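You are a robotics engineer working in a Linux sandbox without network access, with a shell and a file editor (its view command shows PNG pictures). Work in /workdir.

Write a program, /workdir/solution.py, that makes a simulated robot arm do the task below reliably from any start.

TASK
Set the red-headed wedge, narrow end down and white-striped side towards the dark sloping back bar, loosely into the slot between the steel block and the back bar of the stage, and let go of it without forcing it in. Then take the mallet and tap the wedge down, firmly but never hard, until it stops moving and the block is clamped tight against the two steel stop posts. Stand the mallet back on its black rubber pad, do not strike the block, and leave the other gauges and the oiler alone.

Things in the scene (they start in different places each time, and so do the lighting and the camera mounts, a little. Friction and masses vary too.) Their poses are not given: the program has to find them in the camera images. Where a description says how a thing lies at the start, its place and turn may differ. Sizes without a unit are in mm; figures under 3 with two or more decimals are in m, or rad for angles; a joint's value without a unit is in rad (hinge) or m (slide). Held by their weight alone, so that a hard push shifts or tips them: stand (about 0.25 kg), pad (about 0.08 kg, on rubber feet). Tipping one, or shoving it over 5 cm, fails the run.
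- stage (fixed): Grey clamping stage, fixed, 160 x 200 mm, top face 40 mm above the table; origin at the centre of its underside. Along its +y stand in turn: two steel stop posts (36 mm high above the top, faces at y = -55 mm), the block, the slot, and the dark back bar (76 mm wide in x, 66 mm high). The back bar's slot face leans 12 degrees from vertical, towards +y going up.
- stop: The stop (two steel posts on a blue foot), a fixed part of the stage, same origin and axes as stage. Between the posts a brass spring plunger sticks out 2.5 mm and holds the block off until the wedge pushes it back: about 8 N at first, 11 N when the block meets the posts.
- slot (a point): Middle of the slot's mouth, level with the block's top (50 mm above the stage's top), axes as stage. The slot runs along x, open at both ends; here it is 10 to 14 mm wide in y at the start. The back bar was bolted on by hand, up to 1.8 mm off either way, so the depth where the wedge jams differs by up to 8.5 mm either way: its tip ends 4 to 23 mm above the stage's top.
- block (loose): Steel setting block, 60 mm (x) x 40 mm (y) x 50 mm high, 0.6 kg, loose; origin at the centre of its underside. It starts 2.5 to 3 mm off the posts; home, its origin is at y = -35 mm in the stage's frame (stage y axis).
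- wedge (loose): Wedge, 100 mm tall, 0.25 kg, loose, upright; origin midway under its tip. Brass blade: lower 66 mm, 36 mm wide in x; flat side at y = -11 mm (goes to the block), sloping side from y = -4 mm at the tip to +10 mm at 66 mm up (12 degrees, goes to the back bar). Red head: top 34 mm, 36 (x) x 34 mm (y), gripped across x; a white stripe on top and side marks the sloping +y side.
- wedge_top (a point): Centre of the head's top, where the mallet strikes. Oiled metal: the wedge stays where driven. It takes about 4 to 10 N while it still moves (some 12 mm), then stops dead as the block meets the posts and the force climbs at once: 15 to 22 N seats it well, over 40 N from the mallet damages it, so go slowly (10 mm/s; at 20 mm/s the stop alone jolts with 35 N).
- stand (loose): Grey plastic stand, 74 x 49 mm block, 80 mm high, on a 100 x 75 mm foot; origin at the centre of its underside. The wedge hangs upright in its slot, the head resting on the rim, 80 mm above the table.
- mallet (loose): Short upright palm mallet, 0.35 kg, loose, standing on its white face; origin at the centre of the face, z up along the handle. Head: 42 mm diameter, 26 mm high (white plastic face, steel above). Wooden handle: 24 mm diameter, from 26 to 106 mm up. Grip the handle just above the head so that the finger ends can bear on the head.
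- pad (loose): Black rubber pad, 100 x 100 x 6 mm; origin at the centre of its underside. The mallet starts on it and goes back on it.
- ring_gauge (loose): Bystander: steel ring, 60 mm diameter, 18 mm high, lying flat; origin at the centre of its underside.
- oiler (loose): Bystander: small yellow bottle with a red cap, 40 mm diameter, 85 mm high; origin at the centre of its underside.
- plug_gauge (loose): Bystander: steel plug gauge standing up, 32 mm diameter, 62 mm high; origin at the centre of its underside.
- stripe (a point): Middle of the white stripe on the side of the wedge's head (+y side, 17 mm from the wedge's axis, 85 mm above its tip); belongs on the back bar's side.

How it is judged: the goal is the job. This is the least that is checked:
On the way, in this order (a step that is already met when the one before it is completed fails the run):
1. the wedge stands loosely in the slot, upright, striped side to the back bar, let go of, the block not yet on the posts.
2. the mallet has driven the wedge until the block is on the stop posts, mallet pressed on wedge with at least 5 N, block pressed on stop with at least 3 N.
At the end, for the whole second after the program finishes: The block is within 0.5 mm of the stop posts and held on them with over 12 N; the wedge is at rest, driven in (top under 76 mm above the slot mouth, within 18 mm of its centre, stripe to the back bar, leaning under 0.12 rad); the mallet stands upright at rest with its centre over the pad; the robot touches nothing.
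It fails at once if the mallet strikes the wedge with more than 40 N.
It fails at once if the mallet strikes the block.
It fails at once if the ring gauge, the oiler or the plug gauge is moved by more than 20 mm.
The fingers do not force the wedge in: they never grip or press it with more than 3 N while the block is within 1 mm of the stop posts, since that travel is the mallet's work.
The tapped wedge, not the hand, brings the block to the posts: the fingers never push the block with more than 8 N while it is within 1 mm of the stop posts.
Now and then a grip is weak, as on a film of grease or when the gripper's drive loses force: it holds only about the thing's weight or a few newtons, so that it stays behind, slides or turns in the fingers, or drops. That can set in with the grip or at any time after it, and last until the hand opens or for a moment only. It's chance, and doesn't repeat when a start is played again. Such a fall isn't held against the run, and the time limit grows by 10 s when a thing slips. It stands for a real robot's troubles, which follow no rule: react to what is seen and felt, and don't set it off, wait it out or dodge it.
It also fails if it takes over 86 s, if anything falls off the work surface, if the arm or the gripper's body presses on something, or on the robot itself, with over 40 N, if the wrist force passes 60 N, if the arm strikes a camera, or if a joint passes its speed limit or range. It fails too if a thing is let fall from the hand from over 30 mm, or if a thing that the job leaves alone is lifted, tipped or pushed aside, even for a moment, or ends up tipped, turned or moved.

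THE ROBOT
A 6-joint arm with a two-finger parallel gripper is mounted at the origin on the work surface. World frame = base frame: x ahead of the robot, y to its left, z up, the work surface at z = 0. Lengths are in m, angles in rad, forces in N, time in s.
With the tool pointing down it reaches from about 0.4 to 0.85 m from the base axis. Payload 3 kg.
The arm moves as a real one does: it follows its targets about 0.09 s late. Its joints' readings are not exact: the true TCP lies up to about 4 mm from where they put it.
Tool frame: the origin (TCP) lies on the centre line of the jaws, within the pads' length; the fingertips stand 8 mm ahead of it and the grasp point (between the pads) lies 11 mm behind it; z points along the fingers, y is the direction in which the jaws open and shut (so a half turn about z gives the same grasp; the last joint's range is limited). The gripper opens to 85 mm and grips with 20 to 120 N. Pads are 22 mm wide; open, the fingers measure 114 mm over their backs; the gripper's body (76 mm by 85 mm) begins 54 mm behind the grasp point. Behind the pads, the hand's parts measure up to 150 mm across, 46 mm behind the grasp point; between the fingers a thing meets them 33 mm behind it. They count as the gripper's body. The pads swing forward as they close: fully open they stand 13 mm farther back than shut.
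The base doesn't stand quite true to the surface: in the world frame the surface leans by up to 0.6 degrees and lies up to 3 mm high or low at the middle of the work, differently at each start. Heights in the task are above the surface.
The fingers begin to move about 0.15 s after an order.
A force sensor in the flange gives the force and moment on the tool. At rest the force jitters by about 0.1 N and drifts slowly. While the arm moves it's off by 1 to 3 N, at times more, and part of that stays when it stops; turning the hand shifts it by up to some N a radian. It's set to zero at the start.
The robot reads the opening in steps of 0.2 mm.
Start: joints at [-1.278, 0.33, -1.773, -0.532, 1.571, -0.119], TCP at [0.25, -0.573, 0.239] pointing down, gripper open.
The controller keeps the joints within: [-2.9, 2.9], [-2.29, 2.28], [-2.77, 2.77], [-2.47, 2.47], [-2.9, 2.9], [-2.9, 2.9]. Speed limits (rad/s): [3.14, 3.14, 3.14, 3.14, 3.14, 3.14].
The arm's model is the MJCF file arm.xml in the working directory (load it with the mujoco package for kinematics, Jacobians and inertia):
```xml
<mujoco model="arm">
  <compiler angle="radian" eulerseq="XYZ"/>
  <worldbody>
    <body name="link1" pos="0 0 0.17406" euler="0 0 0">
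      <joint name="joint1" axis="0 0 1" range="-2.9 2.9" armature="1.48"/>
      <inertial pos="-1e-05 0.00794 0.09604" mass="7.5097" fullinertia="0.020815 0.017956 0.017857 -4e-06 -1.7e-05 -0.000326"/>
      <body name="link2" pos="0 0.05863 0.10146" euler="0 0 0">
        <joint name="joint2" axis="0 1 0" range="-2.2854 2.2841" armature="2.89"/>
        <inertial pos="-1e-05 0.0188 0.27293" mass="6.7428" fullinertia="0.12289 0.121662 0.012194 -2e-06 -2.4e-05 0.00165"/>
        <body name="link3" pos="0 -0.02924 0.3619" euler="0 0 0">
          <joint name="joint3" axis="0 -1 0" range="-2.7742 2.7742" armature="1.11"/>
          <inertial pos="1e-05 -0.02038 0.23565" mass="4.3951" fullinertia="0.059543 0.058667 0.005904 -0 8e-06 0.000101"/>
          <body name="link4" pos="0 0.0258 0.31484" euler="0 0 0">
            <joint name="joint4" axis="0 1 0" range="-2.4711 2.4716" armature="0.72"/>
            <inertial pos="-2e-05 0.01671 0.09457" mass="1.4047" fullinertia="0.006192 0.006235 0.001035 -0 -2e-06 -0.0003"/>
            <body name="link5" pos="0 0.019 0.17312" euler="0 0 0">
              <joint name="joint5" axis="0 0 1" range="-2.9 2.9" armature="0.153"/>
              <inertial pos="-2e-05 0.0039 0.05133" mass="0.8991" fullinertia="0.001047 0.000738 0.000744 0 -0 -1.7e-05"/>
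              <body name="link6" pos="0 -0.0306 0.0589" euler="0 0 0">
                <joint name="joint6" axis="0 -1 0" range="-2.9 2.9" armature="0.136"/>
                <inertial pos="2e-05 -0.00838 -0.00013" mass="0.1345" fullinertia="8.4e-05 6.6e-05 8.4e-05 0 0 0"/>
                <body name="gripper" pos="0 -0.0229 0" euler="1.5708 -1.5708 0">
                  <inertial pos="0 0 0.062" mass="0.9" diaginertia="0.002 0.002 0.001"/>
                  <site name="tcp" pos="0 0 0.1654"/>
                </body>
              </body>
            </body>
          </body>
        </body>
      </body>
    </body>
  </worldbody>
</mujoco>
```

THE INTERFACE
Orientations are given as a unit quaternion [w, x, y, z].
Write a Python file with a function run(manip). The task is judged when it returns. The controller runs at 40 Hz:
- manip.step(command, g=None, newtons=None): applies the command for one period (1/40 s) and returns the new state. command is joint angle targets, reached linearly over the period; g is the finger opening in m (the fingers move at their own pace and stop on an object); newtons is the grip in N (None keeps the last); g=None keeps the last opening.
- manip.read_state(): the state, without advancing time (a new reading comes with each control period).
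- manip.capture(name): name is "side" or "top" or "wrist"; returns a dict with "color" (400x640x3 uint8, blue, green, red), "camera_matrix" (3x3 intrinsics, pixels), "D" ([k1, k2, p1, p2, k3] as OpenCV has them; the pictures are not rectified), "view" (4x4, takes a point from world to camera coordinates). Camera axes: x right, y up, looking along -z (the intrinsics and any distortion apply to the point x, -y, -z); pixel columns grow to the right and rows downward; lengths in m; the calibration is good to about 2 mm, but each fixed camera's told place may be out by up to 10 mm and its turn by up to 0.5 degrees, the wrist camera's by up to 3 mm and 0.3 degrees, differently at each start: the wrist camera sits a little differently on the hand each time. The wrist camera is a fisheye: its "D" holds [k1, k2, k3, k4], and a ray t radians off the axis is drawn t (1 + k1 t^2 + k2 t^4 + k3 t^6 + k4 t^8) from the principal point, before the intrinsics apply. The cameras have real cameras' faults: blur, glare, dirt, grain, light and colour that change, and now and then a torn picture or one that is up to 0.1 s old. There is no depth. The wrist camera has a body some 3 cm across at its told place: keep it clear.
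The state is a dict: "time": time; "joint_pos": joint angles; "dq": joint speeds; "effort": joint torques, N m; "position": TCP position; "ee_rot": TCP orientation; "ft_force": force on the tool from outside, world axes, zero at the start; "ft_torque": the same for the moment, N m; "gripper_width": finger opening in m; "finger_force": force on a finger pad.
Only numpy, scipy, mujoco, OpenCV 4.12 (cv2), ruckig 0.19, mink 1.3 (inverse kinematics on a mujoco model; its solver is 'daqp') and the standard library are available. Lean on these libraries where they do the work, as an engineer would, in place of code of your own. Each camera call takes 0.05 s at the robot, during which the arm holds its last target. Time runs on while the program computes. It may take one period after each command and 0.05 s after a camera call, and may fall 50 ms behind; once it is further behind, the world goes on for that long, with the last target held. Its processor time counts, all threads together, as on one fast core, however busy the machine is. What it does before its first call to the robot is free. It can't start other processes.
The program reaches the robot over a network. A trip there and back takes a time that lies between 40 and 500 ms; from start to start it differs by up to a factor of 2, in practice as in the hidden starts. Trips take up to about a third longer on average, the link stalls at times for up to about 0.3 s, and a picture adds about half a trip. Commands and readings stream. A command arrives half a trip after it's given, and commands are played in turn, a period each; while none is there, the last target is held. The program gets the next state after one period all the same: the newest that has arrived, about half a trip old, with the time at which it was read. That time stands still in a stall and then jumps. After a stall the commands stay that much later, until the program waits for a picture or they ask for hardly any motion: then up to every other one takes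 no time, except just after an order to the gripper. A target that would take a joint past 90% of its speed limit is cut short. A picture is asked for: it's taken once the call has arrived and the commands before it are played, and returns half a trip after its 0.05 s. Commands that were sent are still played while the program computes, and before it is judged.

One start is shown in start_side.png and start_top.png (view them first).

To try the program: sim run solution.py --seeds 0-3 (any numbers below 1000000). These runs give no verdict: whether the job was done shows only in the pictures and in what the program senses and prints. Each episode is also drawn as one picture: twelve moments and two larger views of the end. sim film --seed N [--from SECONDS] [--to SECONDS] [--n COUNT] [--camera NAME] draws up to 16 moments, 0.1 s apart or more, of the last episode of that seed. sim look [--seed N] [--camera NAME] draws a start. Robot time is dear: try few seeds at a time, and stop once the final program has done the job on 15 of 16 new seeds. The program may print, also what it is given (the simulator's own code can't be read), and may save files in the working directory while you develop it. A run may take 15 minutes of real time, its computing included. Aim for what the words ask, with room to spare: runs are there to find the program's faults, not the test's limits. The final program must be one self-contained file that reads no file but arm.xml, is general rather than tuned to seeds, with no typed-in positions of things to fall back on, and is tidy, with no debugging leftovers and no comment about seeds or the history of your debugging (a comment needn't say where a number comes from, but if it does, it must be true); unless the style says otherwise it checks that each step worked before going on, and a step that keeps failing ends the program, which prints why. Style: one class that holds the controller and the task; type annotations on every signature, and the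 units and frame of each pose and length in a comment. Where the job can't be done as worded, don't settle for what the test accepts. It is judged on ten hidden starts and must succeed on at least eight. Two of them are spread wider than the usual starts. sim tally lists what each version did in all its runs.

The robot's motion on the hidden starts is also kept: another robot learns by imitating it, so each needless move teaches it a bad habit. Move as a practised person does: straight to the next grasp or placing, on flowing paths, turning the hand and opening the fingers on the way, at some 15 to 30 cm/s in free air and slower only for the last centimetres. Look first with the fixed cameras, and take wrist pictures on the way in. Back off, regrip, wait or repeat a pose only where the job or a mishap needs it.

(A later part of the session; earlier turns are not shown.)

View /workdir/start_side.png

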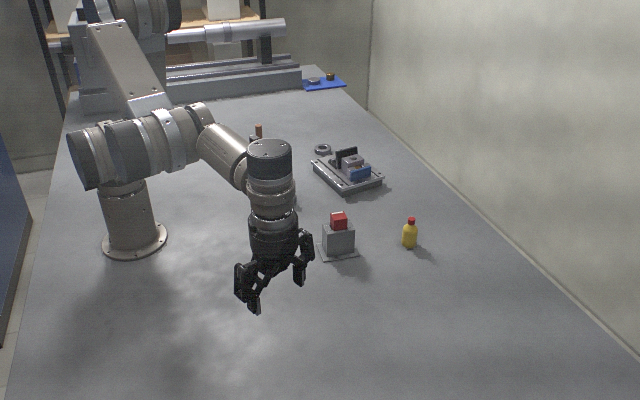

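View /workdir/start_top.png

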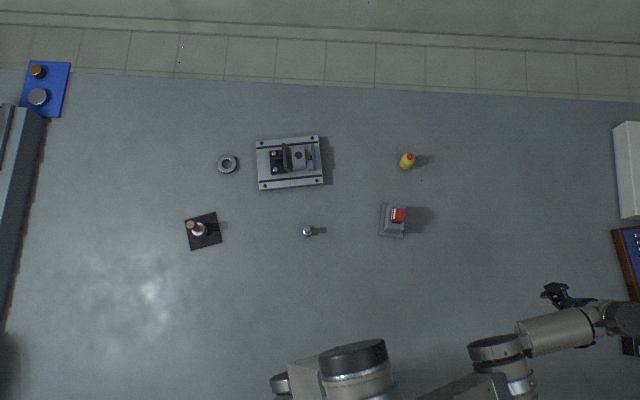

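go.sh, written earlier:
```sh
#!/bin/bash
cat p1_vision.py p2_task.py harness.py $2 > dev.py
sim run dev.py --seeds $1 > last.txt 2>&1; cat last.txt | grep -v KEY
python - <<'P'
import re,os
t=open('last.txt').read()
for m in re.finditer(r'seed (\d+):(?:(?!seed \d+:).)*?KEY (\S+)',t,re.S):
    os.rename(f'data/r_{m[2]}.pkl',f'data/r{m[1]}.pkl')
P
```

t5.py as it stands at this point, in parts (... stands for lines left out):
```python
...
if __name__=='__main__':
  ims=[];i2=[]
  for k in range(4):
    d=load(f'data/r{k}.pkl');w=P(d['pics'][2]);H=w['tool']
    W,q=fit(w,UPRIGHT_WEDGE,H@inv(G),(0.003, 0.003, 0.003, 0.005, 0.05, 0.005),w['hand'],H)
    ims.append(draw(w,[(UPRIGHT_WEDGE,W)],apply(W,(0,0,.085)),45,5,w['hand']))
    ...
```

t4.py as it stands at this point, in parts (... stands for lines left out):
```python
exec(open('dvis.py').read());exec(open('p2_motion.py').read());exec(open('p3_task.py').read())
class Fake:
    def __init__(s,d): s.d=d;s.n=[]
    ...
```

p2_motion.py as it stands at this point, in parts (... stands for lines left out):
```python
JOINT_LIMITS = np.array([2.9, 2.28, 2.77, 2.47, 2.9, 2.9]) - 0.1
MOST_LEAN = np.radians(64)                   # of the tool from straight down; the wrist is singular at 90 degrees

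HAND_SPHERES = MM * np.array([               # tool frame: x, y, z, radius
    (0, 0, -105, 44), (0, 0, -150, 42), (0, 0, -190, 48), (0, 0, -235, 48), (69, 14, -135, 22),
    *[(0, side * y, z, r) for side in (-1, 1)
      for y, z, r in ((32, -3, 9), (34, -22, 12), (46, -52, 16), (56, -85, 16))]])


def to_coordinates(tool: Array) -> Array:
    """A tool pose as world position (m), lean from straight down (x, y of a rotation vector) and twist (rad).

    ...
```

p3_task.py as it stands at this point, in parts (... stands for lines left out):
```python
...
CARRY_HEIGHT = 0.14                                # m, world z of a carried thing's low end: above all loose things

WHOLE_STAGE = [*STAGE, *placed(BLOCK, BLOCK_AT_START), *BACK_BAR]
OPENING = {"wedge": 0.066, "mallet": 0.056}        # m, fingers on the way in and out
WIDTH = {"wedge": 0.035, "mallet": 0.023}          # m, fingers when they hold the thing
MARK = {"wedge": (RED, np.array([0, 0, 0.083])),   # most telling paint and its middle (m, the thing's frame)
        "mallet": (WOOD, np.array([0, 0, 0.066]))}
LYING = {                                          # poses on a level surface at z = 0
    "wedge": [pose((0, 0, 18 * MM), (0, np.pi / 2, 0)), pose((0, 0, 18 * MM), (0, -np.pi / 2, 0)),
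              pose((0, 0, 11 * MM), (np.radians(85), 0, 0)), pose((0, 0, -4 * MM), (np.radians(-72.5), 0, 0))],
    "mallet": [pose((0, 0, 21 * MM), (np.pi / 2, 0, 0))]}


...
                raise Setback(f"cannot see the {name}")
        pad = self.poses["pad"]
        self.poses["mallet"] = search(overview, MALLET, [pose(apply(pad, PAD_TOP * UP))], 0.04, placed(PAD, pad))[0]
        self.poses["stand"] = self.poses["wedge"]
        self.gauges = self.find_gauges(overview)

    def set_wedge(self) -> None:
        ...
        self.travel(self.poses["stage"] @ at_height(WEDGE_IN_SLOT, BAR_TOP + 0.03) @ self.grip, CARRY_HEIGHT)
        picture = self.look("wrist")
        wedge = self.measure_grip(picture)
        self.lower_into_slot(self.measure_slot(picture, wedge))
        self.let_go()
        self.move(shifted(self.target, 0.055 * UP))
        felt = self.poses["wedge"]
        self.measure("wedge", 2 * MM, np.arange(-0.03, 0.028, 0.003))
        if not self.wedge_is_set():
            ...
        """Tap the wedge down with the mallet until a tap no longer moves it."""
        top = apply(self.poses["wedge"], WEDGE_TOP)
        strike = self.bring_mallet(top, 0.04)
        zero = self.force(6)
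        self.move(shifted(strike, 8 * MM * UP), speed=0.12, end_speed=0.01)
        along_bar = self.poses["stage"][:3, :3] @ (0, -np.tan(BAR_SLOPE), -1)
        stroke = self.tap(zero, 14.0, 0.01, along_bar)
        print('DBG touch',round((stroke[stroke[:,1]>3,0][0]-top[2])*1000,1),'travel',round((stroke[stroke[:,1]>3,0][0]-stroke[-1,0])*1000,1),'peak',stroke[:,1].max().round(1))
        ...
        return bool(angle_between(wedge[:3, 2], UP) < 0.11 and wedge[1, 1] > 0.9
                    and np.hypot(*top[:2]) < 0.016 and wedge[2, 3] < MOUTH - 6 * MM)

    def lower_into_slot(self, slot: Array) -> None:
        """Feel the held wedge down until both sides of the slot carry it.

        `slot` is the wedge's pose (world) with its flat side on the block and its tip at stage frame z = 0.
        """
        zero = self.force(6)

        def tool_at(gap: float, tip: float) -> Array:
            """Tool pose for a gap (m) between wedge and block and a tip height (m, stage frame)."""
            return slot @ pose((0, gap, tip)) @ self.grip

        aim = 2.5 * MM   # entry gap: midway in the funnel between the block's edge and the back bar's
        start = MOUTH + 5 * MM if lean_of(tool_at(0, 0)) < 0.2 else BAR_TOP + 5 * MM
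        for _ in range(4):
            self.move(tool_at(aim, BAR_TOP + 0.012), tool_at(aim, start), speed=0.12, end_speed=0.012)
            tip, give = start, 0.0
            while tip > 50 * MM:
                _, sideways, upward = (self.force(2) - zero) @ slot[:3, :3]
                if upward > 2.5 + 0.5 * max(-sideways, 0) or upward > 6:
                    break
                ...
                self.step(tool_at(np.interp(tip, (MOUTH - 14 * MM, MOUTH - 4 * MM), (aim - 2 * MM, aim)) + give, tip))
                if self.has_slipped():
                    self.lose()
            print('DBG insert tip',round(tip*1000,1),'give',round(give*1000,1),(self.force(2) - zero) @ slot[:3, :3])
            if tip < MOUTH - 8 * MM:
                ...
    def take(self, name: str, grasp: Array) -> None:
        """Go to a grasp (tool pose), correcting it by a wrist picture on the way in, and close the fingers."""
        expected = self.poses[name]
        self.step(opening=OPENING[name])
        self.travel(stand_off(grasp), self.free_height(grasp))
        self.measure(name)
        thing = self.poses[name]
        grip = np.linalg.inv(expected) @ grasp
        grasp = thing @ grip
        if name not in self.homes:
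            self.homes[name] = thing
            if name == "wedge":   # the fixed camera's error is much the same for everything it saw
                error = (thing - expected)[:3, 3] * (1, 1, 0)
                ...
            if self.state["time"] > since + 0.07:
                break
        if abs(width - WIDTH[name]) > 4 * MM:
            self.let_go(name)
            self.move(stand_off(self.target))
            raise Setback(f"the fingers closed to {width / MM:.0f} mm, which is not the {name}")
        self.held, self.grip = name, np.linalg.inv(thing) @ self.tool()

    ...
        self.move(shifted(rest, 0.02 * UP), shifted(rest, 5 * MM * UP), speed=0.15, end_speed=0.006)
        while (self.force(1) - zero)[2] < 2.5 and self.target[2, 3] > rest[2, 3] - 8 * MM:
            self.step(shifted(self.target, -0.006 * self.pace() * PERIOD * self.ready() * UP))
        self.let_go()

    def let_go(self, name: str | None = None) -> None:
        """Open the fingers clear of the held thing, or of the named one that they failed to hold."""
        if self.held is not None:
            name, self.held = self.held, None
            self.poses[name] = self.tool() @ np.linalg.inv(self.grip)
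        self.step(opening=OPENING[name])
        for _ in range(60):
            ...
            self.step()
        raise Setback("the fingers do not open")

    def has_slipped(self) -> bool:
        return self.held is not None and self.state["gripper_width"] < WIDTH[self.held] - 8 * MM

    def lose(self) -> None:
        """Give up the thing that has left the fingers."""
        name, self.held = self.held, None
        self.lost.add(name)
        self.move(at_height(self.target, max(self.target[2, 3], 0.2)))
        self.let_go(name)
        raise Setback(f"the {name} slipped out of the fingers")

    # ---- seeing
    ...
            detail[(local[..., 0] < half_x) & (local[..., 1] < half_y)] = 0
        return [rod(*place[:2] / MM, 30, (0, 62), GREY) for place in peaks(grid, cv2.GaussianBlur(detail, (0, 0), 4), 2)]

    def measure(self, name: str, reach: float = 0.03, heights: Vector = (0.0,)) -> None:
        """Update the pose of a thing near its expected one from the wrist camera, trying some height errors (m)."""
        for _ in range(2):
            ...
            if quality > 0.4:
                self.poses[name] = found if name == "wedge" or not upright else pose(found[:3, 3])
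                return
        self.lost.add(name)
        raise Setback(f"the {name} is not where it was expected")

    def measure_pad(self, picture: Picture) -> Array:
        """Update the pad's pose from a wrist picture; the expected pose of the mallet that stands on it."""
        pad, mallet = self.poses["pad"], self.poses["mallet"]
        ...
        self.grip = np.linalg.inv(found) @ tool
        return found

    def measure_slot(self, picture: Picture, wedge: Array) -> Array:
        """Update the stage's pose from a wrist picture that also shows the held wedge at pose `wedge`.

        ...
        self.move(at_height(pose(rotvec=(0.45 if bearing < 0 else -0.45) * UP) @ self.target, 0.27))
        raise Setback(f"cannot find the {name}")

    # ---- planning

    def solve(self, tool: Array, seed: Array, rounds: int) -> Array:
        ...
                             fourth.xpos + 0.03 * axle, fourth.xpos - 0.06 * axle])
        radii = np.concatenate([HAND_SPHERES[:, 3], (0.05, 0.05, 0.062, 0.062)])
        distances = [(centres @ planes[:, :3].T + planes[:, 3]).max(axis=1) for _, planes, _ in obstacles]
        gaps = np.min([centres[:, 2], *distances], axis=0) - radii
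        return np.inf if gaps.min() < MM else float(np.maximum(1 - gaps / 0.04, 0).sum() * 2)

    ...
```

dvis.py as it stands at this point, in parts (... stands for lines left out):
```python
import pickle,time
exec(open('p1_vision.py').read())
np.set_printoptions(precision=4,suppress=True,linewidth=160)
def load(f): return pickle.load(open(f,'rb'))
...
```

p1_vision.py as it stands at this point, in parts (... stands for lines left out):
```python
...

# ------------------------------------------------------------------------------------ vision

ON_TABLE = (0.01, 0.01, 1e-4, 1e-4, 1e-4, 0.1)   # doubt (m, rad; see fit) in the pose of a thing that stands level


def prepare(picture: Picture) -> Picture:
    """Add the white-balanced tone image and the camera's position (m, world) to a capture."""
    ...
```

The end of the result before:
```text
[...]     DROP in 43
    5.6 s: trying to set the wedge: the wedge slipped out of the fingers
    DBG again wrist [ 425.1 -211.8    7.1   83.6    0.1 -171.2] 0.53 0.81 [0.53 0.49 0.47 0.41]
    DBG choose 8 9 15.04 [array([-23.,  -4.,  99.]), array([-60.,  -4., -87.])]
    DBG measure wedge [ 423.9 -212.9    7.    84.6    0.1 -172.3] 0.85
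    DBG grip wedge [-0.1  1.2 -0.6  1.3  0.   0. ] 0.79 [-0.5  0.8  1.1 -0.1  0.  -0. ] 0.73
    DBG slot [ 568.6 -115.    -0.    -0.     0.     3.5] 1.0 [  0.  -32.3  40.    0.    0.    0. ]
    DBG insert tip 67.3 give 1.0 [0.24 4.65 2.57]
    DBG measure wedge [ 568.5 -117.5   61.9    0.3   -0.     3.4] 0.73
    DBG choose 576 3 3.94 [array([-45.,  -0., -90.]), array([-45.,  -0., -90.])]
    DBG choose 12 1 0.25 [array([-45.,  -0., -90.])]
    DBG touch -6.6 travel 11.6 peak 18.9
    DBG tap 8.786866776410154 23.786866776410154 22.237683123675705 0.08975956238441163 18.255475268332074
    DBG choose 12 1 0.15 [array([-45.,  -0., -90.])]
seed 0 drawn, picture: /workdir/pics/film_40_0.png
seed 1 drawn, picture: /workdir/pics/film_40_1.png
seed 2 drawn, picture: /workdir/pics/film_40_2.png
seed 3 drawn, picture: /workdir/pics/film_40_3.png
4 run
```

```bash
cd /workdir; python - <<'E'
exec(open('dvis.py').read())
ims=[]
for k,js in ((0,[2]),(1,[2,3,4,5,6]),(2,[2,4,5,6]),(3,[3,4])):
    d=load(f'data/r{k}.pkl')
    for j in js:
        p=d['pics'][j];im=cv2.convertScaleAbs(cv2.resize(p['color'][60:300,180:460],None,fx=1.7,fy=1.7,interpolation=cv2.INTER_CUBIC),alpha=min(2.5,120/np.median(p['color'][50:200,220:420])))
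        cv2.putText(im,f"{k}:{j}",(5,20),0,.7,(0,255,255));ims.append(im)
tile(ims,4)
E
```

View /workdir/pics/m.png

View /workdir/pics/film_40_1.png

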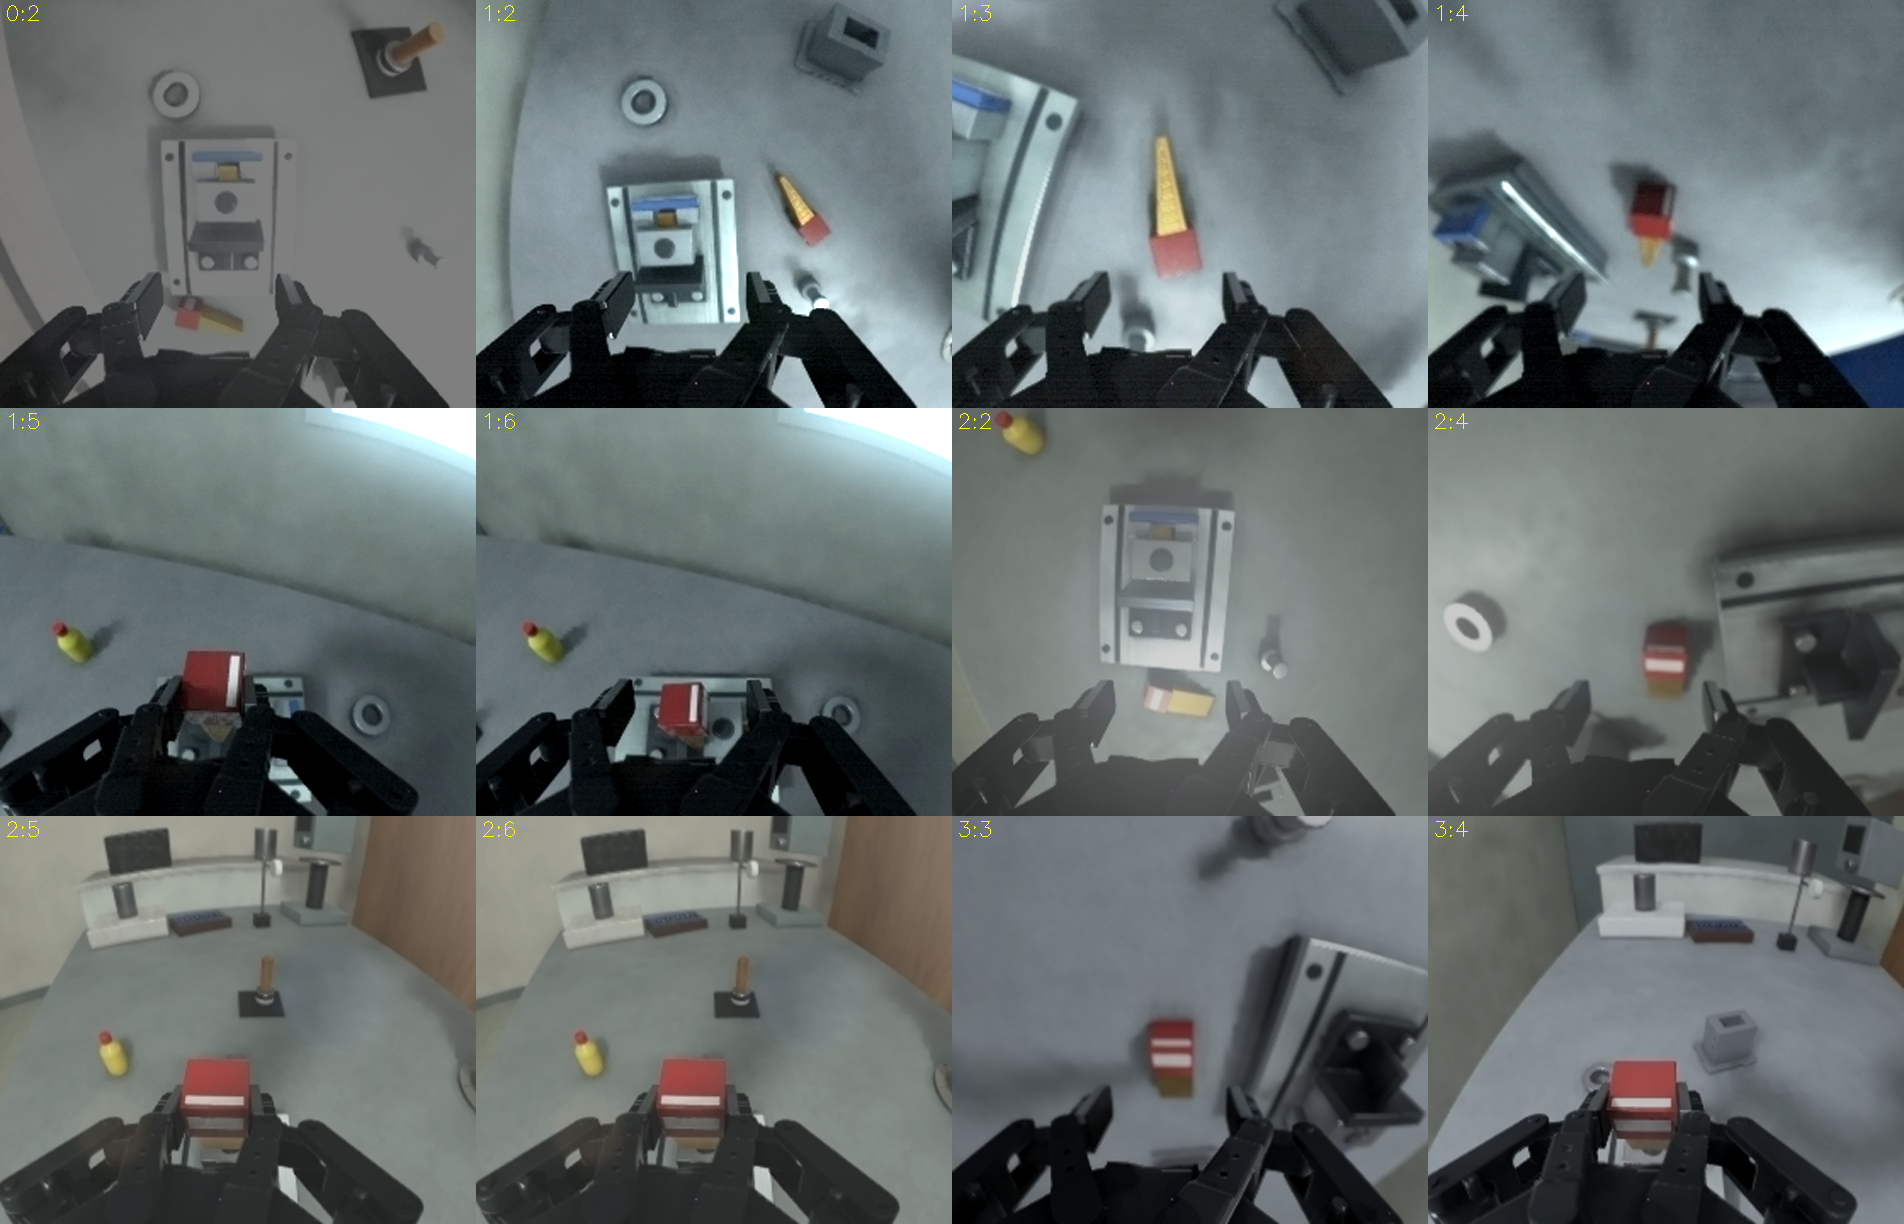

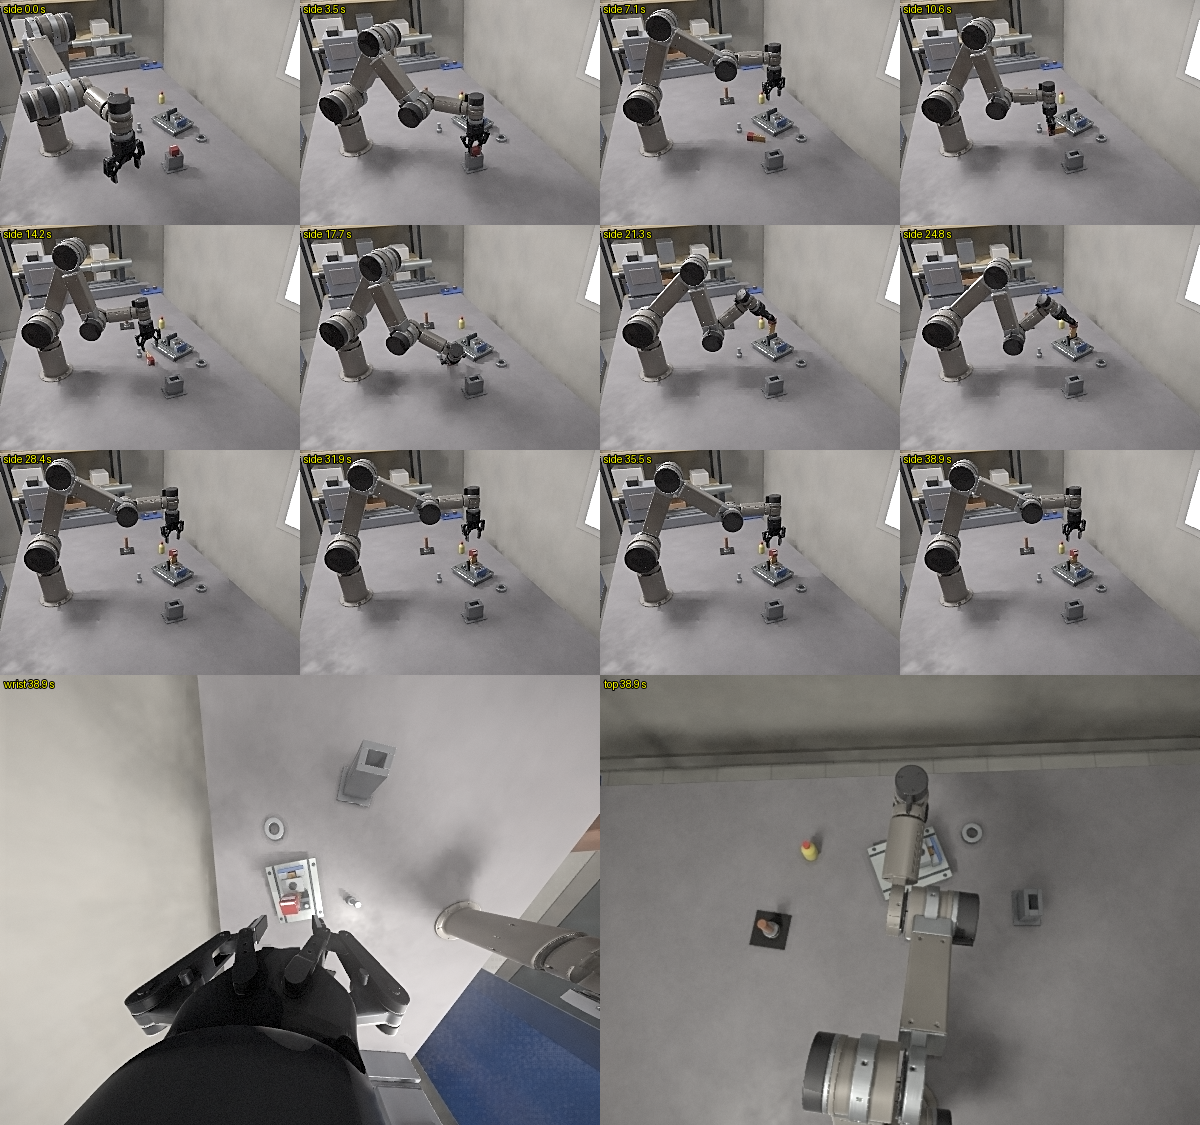

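```bash
cd /workdir; python - <<'E'
s=open('p2_motion.py').read()
a=s.index("HAND_SPHERES");b=s.index("def to_coordinates")
s=s[:a]+'''OPENING = 0.056                              # m, fingers on the way in to a grasp and out of it
HAND_SPHERES = MM * np.array([               # the hand at that opening, tool frame: x, y, z, radius
    (0, 0, -105, 44), (0, 0, -150, 42), (0, 0, -190, 48), (0, 0, -235, 48), (69, 14, -135, 22),
    *[(x, side * y, z, radius) for side in (-1, 1) for x, y, z, radius in (
        (-6, 31, 0, 6), (6, 31, 0, 6), (0, 31, -22, 10), (0, 44, -52, 15), (0, 54, -85, 16))]])


'''+s[b:]
open('p2_motion.py','w').write(s)

s=open('p3_task.py').read()
def rep(a,b):
    global s
    assert a in s,a
    s=s.replace(a,b)
rep('''OPENING = {"wedge": 0.066, "mallet": 0.056}        # m, fingers on the way in and out\n''','')
rep("OPENING[name]","OPENING")
a=s.index("    def let_go");b=s.index("    def has_slipped")
s=s[:a]+'''    def let_go(self) -> None:
        """Open the fingers, noting where that leaves the held thing."""
        if self.held is not None:
            self.poses[self.held] = self.tool() @ np.linalg.inv(self.grip)
            self.held = None
        self.step(opening=OPENING)
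        for _ in range(80):
            if self.state["gripper_width"] > OPENING - 0.012:
                return
            self.step()
        raise Setback("the fingers do not open")

'''+s[b:]
rep('''            self.let_go(name)
            self.move(stand_off(self.target))
''','''            self.lost.add(name)
            self.let_go()
            self.move(stand_off(self.target))
''')
rep('''        self.move(at_height(self.target, max(self.target[2, 3], 0.2)))
        self.let_go(name)
''','''        self.let_go()
        self.move(at_height(self.target, max(self.target[2, 3], 0.2)))
''')
a=s.index("    def measure(self");b=s.index("    def measure_pad")
s=s[:a]+'''    def best_fit(self, picture: Picture, name: str, groups: Sequence[Sequence[Array]], reach: float,
                 spread: Vector) -> tuple[Array, float]:
        """The pose of the wedge or mallet, and its quality, from groups of guessed poses (see search and fit)."""
        starts = []
        for guesses in groups:
            part, others = model_of(name, guesses[0]), self.background(picture, name, guesses[0][:3, 3])
            starts.append((*search(picture, part, guesses, reach, others), part, others))
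        starts.sort(key=lambda start: -start[1])
        fits = [fit(picture, part, start, spread if is_upright(start) else ANY_REST, others)
                for start, score, part, others in starts[:4] if score >= 0.7 * starts[0][1] > 0]
        print('DBG fits',name,[(_sh(f[0]),round(s[1],2),round(f[1],2)) for f,s in zip(fits,starts)])
        thing, quality = max(fits, key=lambda found: found[1], default=(groups[0][0], 0.0))
        return pose(thing[:3, 3]) if name == "mallet" and is_upright(thing) else thing, quality

    def measure(self, name: str, reach: float = 0.03, heights: Vector = (0.0,)) -> None:
        """Update a thing's pose by the wrist camera, looking `reach` (m) to its sides and at some height errors (m)."""
        for _ in range(2):
            picture = self.look("wrist")
            thing = self.poses[name]
            spread = np.array([0.01, 0.01, 0.003, 0.02, 0.02, 0.1])
            if name not in self.homes or name == "mallet":
                spread[3:5] = 0.004
            if name == "mallet" and is_upright(thing) and np.linalg.norm((thing - self.poses["pad"])[:2, 3]) < 0.05:
                thing, spread[2] = self.measure_pad(picture), 0.7 * MM
            yaws = (0.0,) if name == "mallet" and is_upright(thing) else (0.0, -0.15, 0.15)
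            faces = [thing] if name == "mallet" else [thing, thing @ pose(rotvec=np.pi * UP)]   # stripe either way
            groups = [[shifted(guess, z * UP) for guess in turned(face, MARK[name][1], yaws) for z in heights]
                      for face in faces]
            found, quality = self.best_fit(picture, name, groups, reach, spread)
            if quality > 0.45:
                self.poses[name] = found
                return
        self.lost.add(name)
        raise Setback(f"the {name} is not where it was expected")

'''+s[b:]
rep('''        self.measure(name)
        thing = self.poses[name]
        grip = np.linalg.inv(expected) @ grasp
        grasp = thing @ grip
''','''        self.measure(name)
        thing = self.poses[name]
        if Rotation.from_matrix(thing[:3, :3].T @ expected[:3, :3]).magnitude() > 1.5:
            raise Setback(f"seen from nearby, the {name} faces the other way")
        grasp = thing @ np.linalg.inv(expected) @ grasp
''')
a=s.index("    def measure_slot");b=s.index("    # ---- planning")
s=s[:a]+'''    def measure_stage(self, picture: Picture, cover: Sequence[Solid]) -> bool:
        """Update the poses of stage and block from a wrist picture, if `cover` (world) leaves enough of them in view."""
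        stage = self.poses["stage"]
        if len(outline(picture, STAGE, stage, cover)[0]) < 70:
            return False
        start = search(picture, WHOLE_STAGE, turned(stage, (0, 0, 0), (0, -0.02, 0.02)), 0.02, cover)[0]
        stage, quality = fit(picture, STAGE, start, (0.01, 0.01, 0.004, 0.005, 0.005, 0.05),
                             [*cover, *placed(masked(WHOLE_STAGE[len(STAGE):]), start)])
        if quality > 0.5:
            self.poses["stage"] = stage
            self.poses["block"] = fit(picture, BLOCK, stage @ BLOCK_AT_START, (0.004, 0.001, 1e-4, 1e-4, 1e-4, 0.005),
                                      [*cover, *placed(STAGE + BACK_BAR, stage)], stage)[0]
            print('DBG slot',_sh(stage),round(quality,2),_sh(np.linalg.inv(stage)@self.poses["block"]))
        return quality > 0.5

    def find_again(self, name: str) -> None:
        """Find a thing that has slipped or fallen: where it came from, in the slot, or lying about."""
        for _ in range(16):   # let it come to rest
            self.step()
        paint, mark = MARK[name]
        for camera in ("wrist", "top", "side"):
            picture = self.look(camera)
            if camera == "wrist" and name == "wedge":
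                self.measure_stage(picture, picture["hand"])
            stage = self.poses["stage"]
            groups = [[self.homes.get(name, self.poses[name])]]
            if name == "wedge":
                groups.append([shifted(stage @ WEDGE_IN_SLOT, z * UP) for z in np.arange(-0.02, 0.012, 0.005)])
            for spot, floor, rest in itertools.product(spots(picture, paint, 0.025, 0.03, 3), FLOORS, RESTS[name]):
                rest, ray = shifted(rest, floor * UP), spot - picture["eye"]
                middle = apply(rest, mark)
                place = spot + ray * (middle[2] - spot[2]) / ray[2]
                on_stage = np.all(np.abs(apply(np.linalg.inv(stage), place)[:2]) < (0.085, 0.105))
                if on_stage == (floor > 0) and np.linalg.norm((place - self.poses["oiler"][:3, 3])[:2]) > 0.035:
                    groups.append(turned(shifted(rest, place - middle), mark, [0.0] if is_upright(rest) else circle(30)))
            thing, quality = self.best_fit(picture, name, groups, 0.02, (0.01, 0.01, 0.004, 0.02, 0.02, 0.1))
            if quality > 0.6:
                self.poses[name] = thing
                self.lost.discard(name)
                return
        aside = 0.45 if self.target[1, 3] < 0 else -0.45   # rad about the base, in case the arm hides it
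        self.move(at_height(pose(rotvec=aside * UP) @ self.target, 0.27))
        raise Setback(f"cannot find the {name}")

'''+s[b:]
rep('''        self.lower_into_slot(self.measure_slot(picture, wedge))
''','''        seen = self.measure_stage(picture, picture["hand"] + placed(masked(WEDGE), wedge))
        self.lower_into_slot(seen)
''')
a=s.index("    def lower_into_slot");b=s.index("        zero = self.force(6)\n\n        def tool_at")
s=s[:a]+'''    def lower_into_slot(self, seen: bool) -> None:
        """Feel the held wedge down until both sides of the slot carry it; more warily if the slot was not just `seen`."""
        stage = self.poses["stage"]
        block_face = apply(np.linalg.inv(stage), self.poses["block"][:3, 3])[1] + 20 * MM   # stage frame y
'''+s[b:]
rep("return slot @ pose((0, gap, tip)) @ self.grip","return stage @ pose((0, block_face + 11 * MM + gap, tip)) @ self.grip")
s=s.replace("slot[:3, :3]","stage[:3, :3]")
rep("MOUTH + 5 * MM if lean_of(tool_at(0, 0)) < 0.2 else","MOUTH + 5 * MM if seen and lean_of(self.target) < 0.2 else")
rep('''        self.poses["stand"] = self.poses["wedge"]
        self.gauges''','''        self.poses.update(stand=self.poses["wedge"], block=self.poses["stage"] @ BLOCK_AT_START)
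        self.gauges''')
rep('''LYING = {                                          # poses on a level surface at z = 0''','''FLOORS = (0.0, 0.04)                               # m, world z of the table and of the stage's top
RESTS = {                                          # how a fallen thing can come to rest: poses on a floor at z = 0''')
rep('''(np.pi / 2, 0, 0))]}''','''(np.pi / 2, 0, 0)), pose()]}''')
rep('''        gaps = np.min([centres[:, 2], *distances], axis=0) - radii''','''        above_table = centres[:, 2] - np.where(radii > 0.049, 0.025, 0)   # the arm also has to swing over things
        gaps = np.min([above_table, *distances], axis=0) - radii''')
open('p3_task.py','w').write(s)
s=open('p1_vision.py').read()
rep('''ON_TABLE = (0.01, 0.01, 1e-4, 1e-4, 1e-4, 0.1)   # doubt (m, rad; see fit) in the pose of a thing that stands level
''','''ON_TABLE = (0.01, 0.01, 1e-4, 1e-4, 1e-4, 0.1)   # doubt (m, rad; see fit) in the pose of a thing that stands level
ANY_REST = (0.01, 0.01, 0.003, 0.06, 0.06, 0.1)  # and of one that has fallen over
''')
open('p1_vision.py','w').write(s)
E
./go.sh 0-1 dw.py | grep -v 'pad\|mallet \[\|drawn'; (echo "_WHAT='mallet';_NTH=1;_WHEN=(.7,1.6);_SALT=0"; cat drop_t.py) > dm.py;  ./go.sh 2-4 dm.py | grep -v 'DBG pad\|wedge \[\|drawn'
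```

```text
seed 0: ran (43.27 s, 1.13 s of it while the program computed)
  peaks (forces smoothed over 0.04 s; joint_speed as a share of its limit): {'wrist_N': 19.98, 'joint_speed': 0.67}
  printed:
    DBG choose 28 22 9.24 [array([ -29.,    7., -104.]), array([ -28.,   10., -110.])]
    DBG fits wedge [(array([600.2, 222.3,  13.9,   0. ,  -0. , -15.1]), 0.54, 0.9)]
    DROP in 44
    8.3 s: trying to set the wedge: the wedge slipped out of the fingers
    DBG slot [694.9 -90.7   0.3   0.    0.  -20. ] 0.89 [ -0.5 -31.6  40.    0.    0.   -0. ]
    DBG fits wedge [(array([ 414.5, -214.5,   17.7,  -70. ,   89.5,  148.3]), 0.44, 0.5), (array([ 423.4, -219.1,   -4.1,  -72.6,   -0.6,  122.7]), 0.41, 0.48), (array([844.6, -46.4,  11. ,  85. ,  -0. , -36. ]), 0.4, 0.0)]
    DBG fits wedge [(array([ 362.4, -237.3,   -3.5,  -72.9,    0.3,  -86.3]), 0.3, 0.41), (array([ 479.1, -278.5,   17.7,   78.6,  -89.3, -119.2]), 0.3, 0.38), (array([ 473.7, -293.5,   17.8,   83.7,   88.9, -147.1]), 0.27, 0.39), (array([ 713.6, -110.5,   56.2,    0.1,    0.1,  -19.4]), 0.26, 0.39)]
    DBG fits wedge [(array([728.3, 253.8,  -4.9, -72.8,  -0. , -25.9]), 0.45, 0.57), (array([584.6, 102.1,  16.7,  69. , -89.7,   5.7]), 0.42, 0.87), (array([ 708.9,  263. ,   17.7, -165.3,   89.6, -107.2]), 0.35, 0.43), (array([598.1,  96.2,  17.2,  93.1,  89. , -22.6]), 0.35, 0.72)]
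    DBG choose 8 15 25.74 [array([ 58., -16.,  75.]), array([ 10.,  28., -20.])]
    DBG fits wedge [(array([590.1,  98.1,  19. , 173.2, -88.8, -99.1]), 0.37, 0.86), (array([ 601.6,   93.3,   18.3, -138. ,   89.3,  107.6]), 0.27, 0.66)]
    DBG grip wedge [ 0.8  0.4 -1.4  0.2  0.  -0. ] 0.76 [ 1.9  0.1 -0.7  0.2 -0.1 -0. ] 0.78
    DBG slot [691.1 -92.5   2.    0.    0.  -19.5] 0.57 [ -1.  -31.2  40.   -0.   -0.    0. ]
    DBG insert tip 58.0 give -0.0 [-0.07 -2.11  3.67]
    DBG fits wedge [(array([690.1, -93.8,  58.5,  -0. ,   0.4, -21. ]), 0.25, 0.52)]
    DBG choose 576 16 5.8 [array([ 22., -39.,  30.]), array([ 22., -39.,  30.])]
    DBG choose 12 1 0.57 [array([ 22., -39.,  30.])]
    DBG touch -3.7 travel 11.9 peak 18.3
    DBG tap 7.2699148447549415 22.269914844754943 23.717545300435873 0.07270994079688897 15.661604759026115
    DBG choose 12 1 0.41 [array([ 23., -39.,  30.])]
seed 1: ran (8.31 s, 0.57 s of it while the program computed)
  peaks (forces smoothed over 0.04 s; joint_speed as a share of its limit): {'wrist_N': 5.35, 'joint_speed': 0.28}
  printed:
    DBG choose 28 19 9.34 [array([-30.,   1., -91.]), array([-29.,  -9., -72.])]
    DBG fits wedge [(array([ 520.8, -365.5,   13.2,    0. ,    0. ,   -1.6]), 0.65, 0.92)]
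    DROP in 29
    6.1 s: trying to set the wedge: the wedge slipped out of the fingers
    DBG slot [657.9 -39.3  -0.2   0.    0.   17.8] 0.86 [  0.  -32.2  40.   -0.    0.   -0. ]
    DBG fits wedge [(array([ 524.9, -134.9,   18.3,  115.3,  -89.2,   23.4]), 0.51, 0.87), (array([ 633.3, -248.8,   -7.6,  -70.4,    2.3,   38.3]), 0.51, 1.0), (array([ 534.1, -125.4,   19.4,  174.8,   89.1,  125.4]), 0.45, 0.8)]
    DBG choose 8 8 inf None
    DBG choose 20 4 inf None
    6.6 s: trying to set the wedge: there is no room for the hand
    DBG choose 8 8 inf None
    DBG choose 20 4 inf None
    6.6 s: trying to set the wedge: there is no room for the hand
    DBG choose 8 8 inf None
    DBG choose 20 4 inf None
    6.6 s: trying to set the wedge: there is no room for the hand
    DBG choose 8 8 inf None
    DBG choose 20 4 inf None
    6.6 s: trying to set the wedge: there is no room for the hand
    Stopped: could not set the wedge.
2 run
seed 2: ran (45.09 s, 0.57 s of it while the program computed)
  peaks (forces smoothed over 0.04 s; joint_speed as a share of its limit): {'wrist_N': 21.23, 'joint_speed': 0.84}
  printed:
    DBG choose 28 18 9.31 [array([-30.,  -2., -87.]), array([ -29.,    9., -107.])]
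    DBG slot [543.1 -16.4  -1.1   0.    0.  -17.2] 0.9 [  0.  -32.2  40.    0.    0.    0. ]
    DBG insert tip 58.6 give -1.1 [ 0.16 -5.34  5.22]
    DBG choose 576 7 4.69 [array([ -39.,   22., -120.]), array([ -39.,   22., -120.])]
    DBG fits mallet [(array([ 358.6, -400.3,    3.3,   -0. ,    0. ,   -0.9]), 0.63, 0.94)]
    DBG choose 12 1 0.57 [array([ -39.,   23., -120.])]
    DROP in 31
    20.3 s: trying to drive the wedge: the mallet slipped out of the fingers
    DBG fits mallet [(array([ 455.5, -363. ,   20.9,   89.9,   -0. ,  132.8]), 0.38, 0.94)]
    DBG choose 72 14 14.51 [array([-31.,  33.,  43.]), array([ 22., -39.,  30.])]
    DBG fits mallet [(array([ 440.5, -358.8,   18.1,   88.4,    0.1,  111.4]), 0.26, 0.95)]
    DBG choose 12 7 2.13 [array([ 16., -42.,  21.])]
    DBG grip mallet [-1.9 -0.5  0.6  0.3 -0.   0. ] 0.04 [-1.   9.7 -0.5 13.7  0.   0. ] 0.59
    DBG touch -5.1 travel 11.8 peak 20.3
    DBG tap 7.952834383232789 22.95283438323279 24.60700343331827 0.3091238936423768 17.217701502718064
    DBG choose 12 1 0.51 [array([ 21., -55.,  21.])]
    DBG grip mallet [ 0.4 -0.4  1.2 -0.5  0.   0. ] 0.47 [0.5 5.2 0.3 4.  0.  0. ] 0.43
    DBG fits mallet [(array([ 362.8, -398.3,    2.1,   -0. ,   -0. ,  111.7]), 0.44, 0.85)]
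    Done: the wedge is driven home and the mallet is back on its pad.
seed 3: ran (23.42 s, 0.62 s of it while the program computed)
  peaks (forces smoothed over 0.04 s; joint_speed as a share of its limit): {'wrist_N': 5.78, 'joint_speed': 0.51}
  printed:
    DBG choose 28 19 9.17 [array([-28., -11., -68.]), array([-30.,  -2., -87.])]
    DBG slot [ 568.7 -113.2   -0.4    0.     0.     2.6] 0.91 [  0.  -32.3  40.    0.    0.   -0. ]
    DBG insert tip 68.2 give -1.0 [-0.31  1.58  2.63]
    DBG choose 576 6 4.58 [array([-45.,  -0., -90.]), array([-45.,  -0., -90.])]
    DBG fits mallet [(array([414. , 394.9,   3.8,  -0. ,  -0.1,   0.3]), 0.57, 0.82)]
    DBG choose 12 1 0.59 [array([-45.,  -0., -90.])]
    DROP in 56
    18.0 s: trying to drive the wedge: the mallet slipped out of the fingers
    DBG fits mallet [(array([ 530.8, -267. ,   21.7,   90.4,   -0. ,   97.1]), 0.48, 0.62), (array([ 577.1, -154.7,   40. ,    0. ,    0. ,    0. ]), 0.35, 0.0), (array([ 632.9, -138.6,   61. ,   90. ,    0. ,  -60. ]), 0.34, 0.0)]
    DBG choose 72 29 24.81 [array([-4., 30.,  7.]), array([ 30., -52.,  30.])]
    DBG fits mallet [(array([ 498.5, -239.4,   22.2,   90.4,   -0. ,   96.9]), 0.02, 0.0)]
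    DBG fits mallet [(array([ 495.9, -238.4,   22.4,   90.6,   -0.1,   96.8]), 0.02, 0.0)]
    21.4 s: trying to drive the wedge: the mallet is not where it was expected
    DBG fits mallet [(array([741.7, 404. ,  21. ,  90. ,   0. , -12. ]), 0.47, 0.0), (array([254.8, 311.2,  20.2,  89.9,   0. , -47.7]), 0.34, 0.64)]
    DBG choose 72 6 inf None
    DBG choose 10 2 inf None
    21.9 s: trying to drive the wedge: there is no room for the hand
    DBG choose 72 6 inf None
    DBG choose 10 2 inf None
    21.9 s: trying to drive the wedge: there is no room for the hand
    DBG choose 72 6 inf None
    DBG choose 10 2 inf None
    21.9 s: trying to drive the wedge: there is no room for the hand
    Stopped: could not drive the wedge.
seed 4: ran (21.82 s, 0.66 s of it while the program computed)
  peaks (forces smoothed over 0.04 s; joint_speed as a share of its limit): {'wrist_N': 5.36, 'joint_speed': 0.61}
  printed:
    DBG choose 28 18 9.27 [array([-30.,   1., -92.]), array([ -29.,    9., -107.])]
    DBG slot [549.5 107.6   1.2   0.   -0.  -17.4] 0.92 [  0.  -32.2  40.    0.    0.   -0. ]
    DBG insert tip 67.3 give -1.3 [-0.53 -0.25  4.73]
    DBG choose 576 6 4.77 [array([-45.,  -0., -90.]), array([-45.,  -0., -90.])]
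    DBG fits mallet [(array([499.7, 358.3,   6.2,  -0. ,   0. ,  -0.3]), 0.53, 0.86)]
    DBG choose 12 1 0.58 [array([-45.,  -0., -90.])]
    DROP in 61
    17.4 s: trying to drive the wedge: the mallet slipped out of the fingers
    DBG fits mallet [(array([526.9,   8.6,  61. ,  90. ,   0. , 168. ]), 0.59, 0.0)]
    DBG fits mallet [(array([607.9, 129.5,  61. ,  90. ,   0. , -60. ]), 0.71, 0.0), (array([500.5,  82.8,  61. ,  89.9,   0. ,  47.6]), 0.52, 0.48)]
    DBG fits mallet [(array([ 710.4, -161.8,   21. ,   90. ,    0. ,  -36. ]), 0.54, 0.0), (array([ 651.9,  273.9,   22.1,   91.8,    0. , -157.7]), 0.54, 0.52)]
    19.7 s: trying to drive the wedge: cannot find the mallet
    DBG fits mallet [(array([517. , 359.8,   6.5,  -0. ,  -0. ,   0. ]), 0.05, 0.02)]
    DBG fits mallet [(array([472.9, 217.7,  20.7,  89.7,   0.1, 129. ]), 0.64, 0.88), (array([528.3, 261.4,  -0.2,   0.2,   0.4,  -0.4]), 0.61, 0.82), (array([545.2,  39.8,  61. ,  90. ,   0. , 168. ]), 0.54, 0.0)]
    DBG choose 72 6 inf None
    DBG choose 10 2 inf None
    20.3 s: trying to drive the wedge: there is no room for the hand
    DBG choose 72 6 inf None
    DBG choose 10 2 inf None
    20.3 s: trying to drive the wedge: there is no room for the hand
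    DBG choose 72 6 inf None
    DBG choose 10 2 inf None
    20.3 s: trying to drive the wedge: there is no room for the hand
    Stopped: could not drive the wedge.
3 run
```

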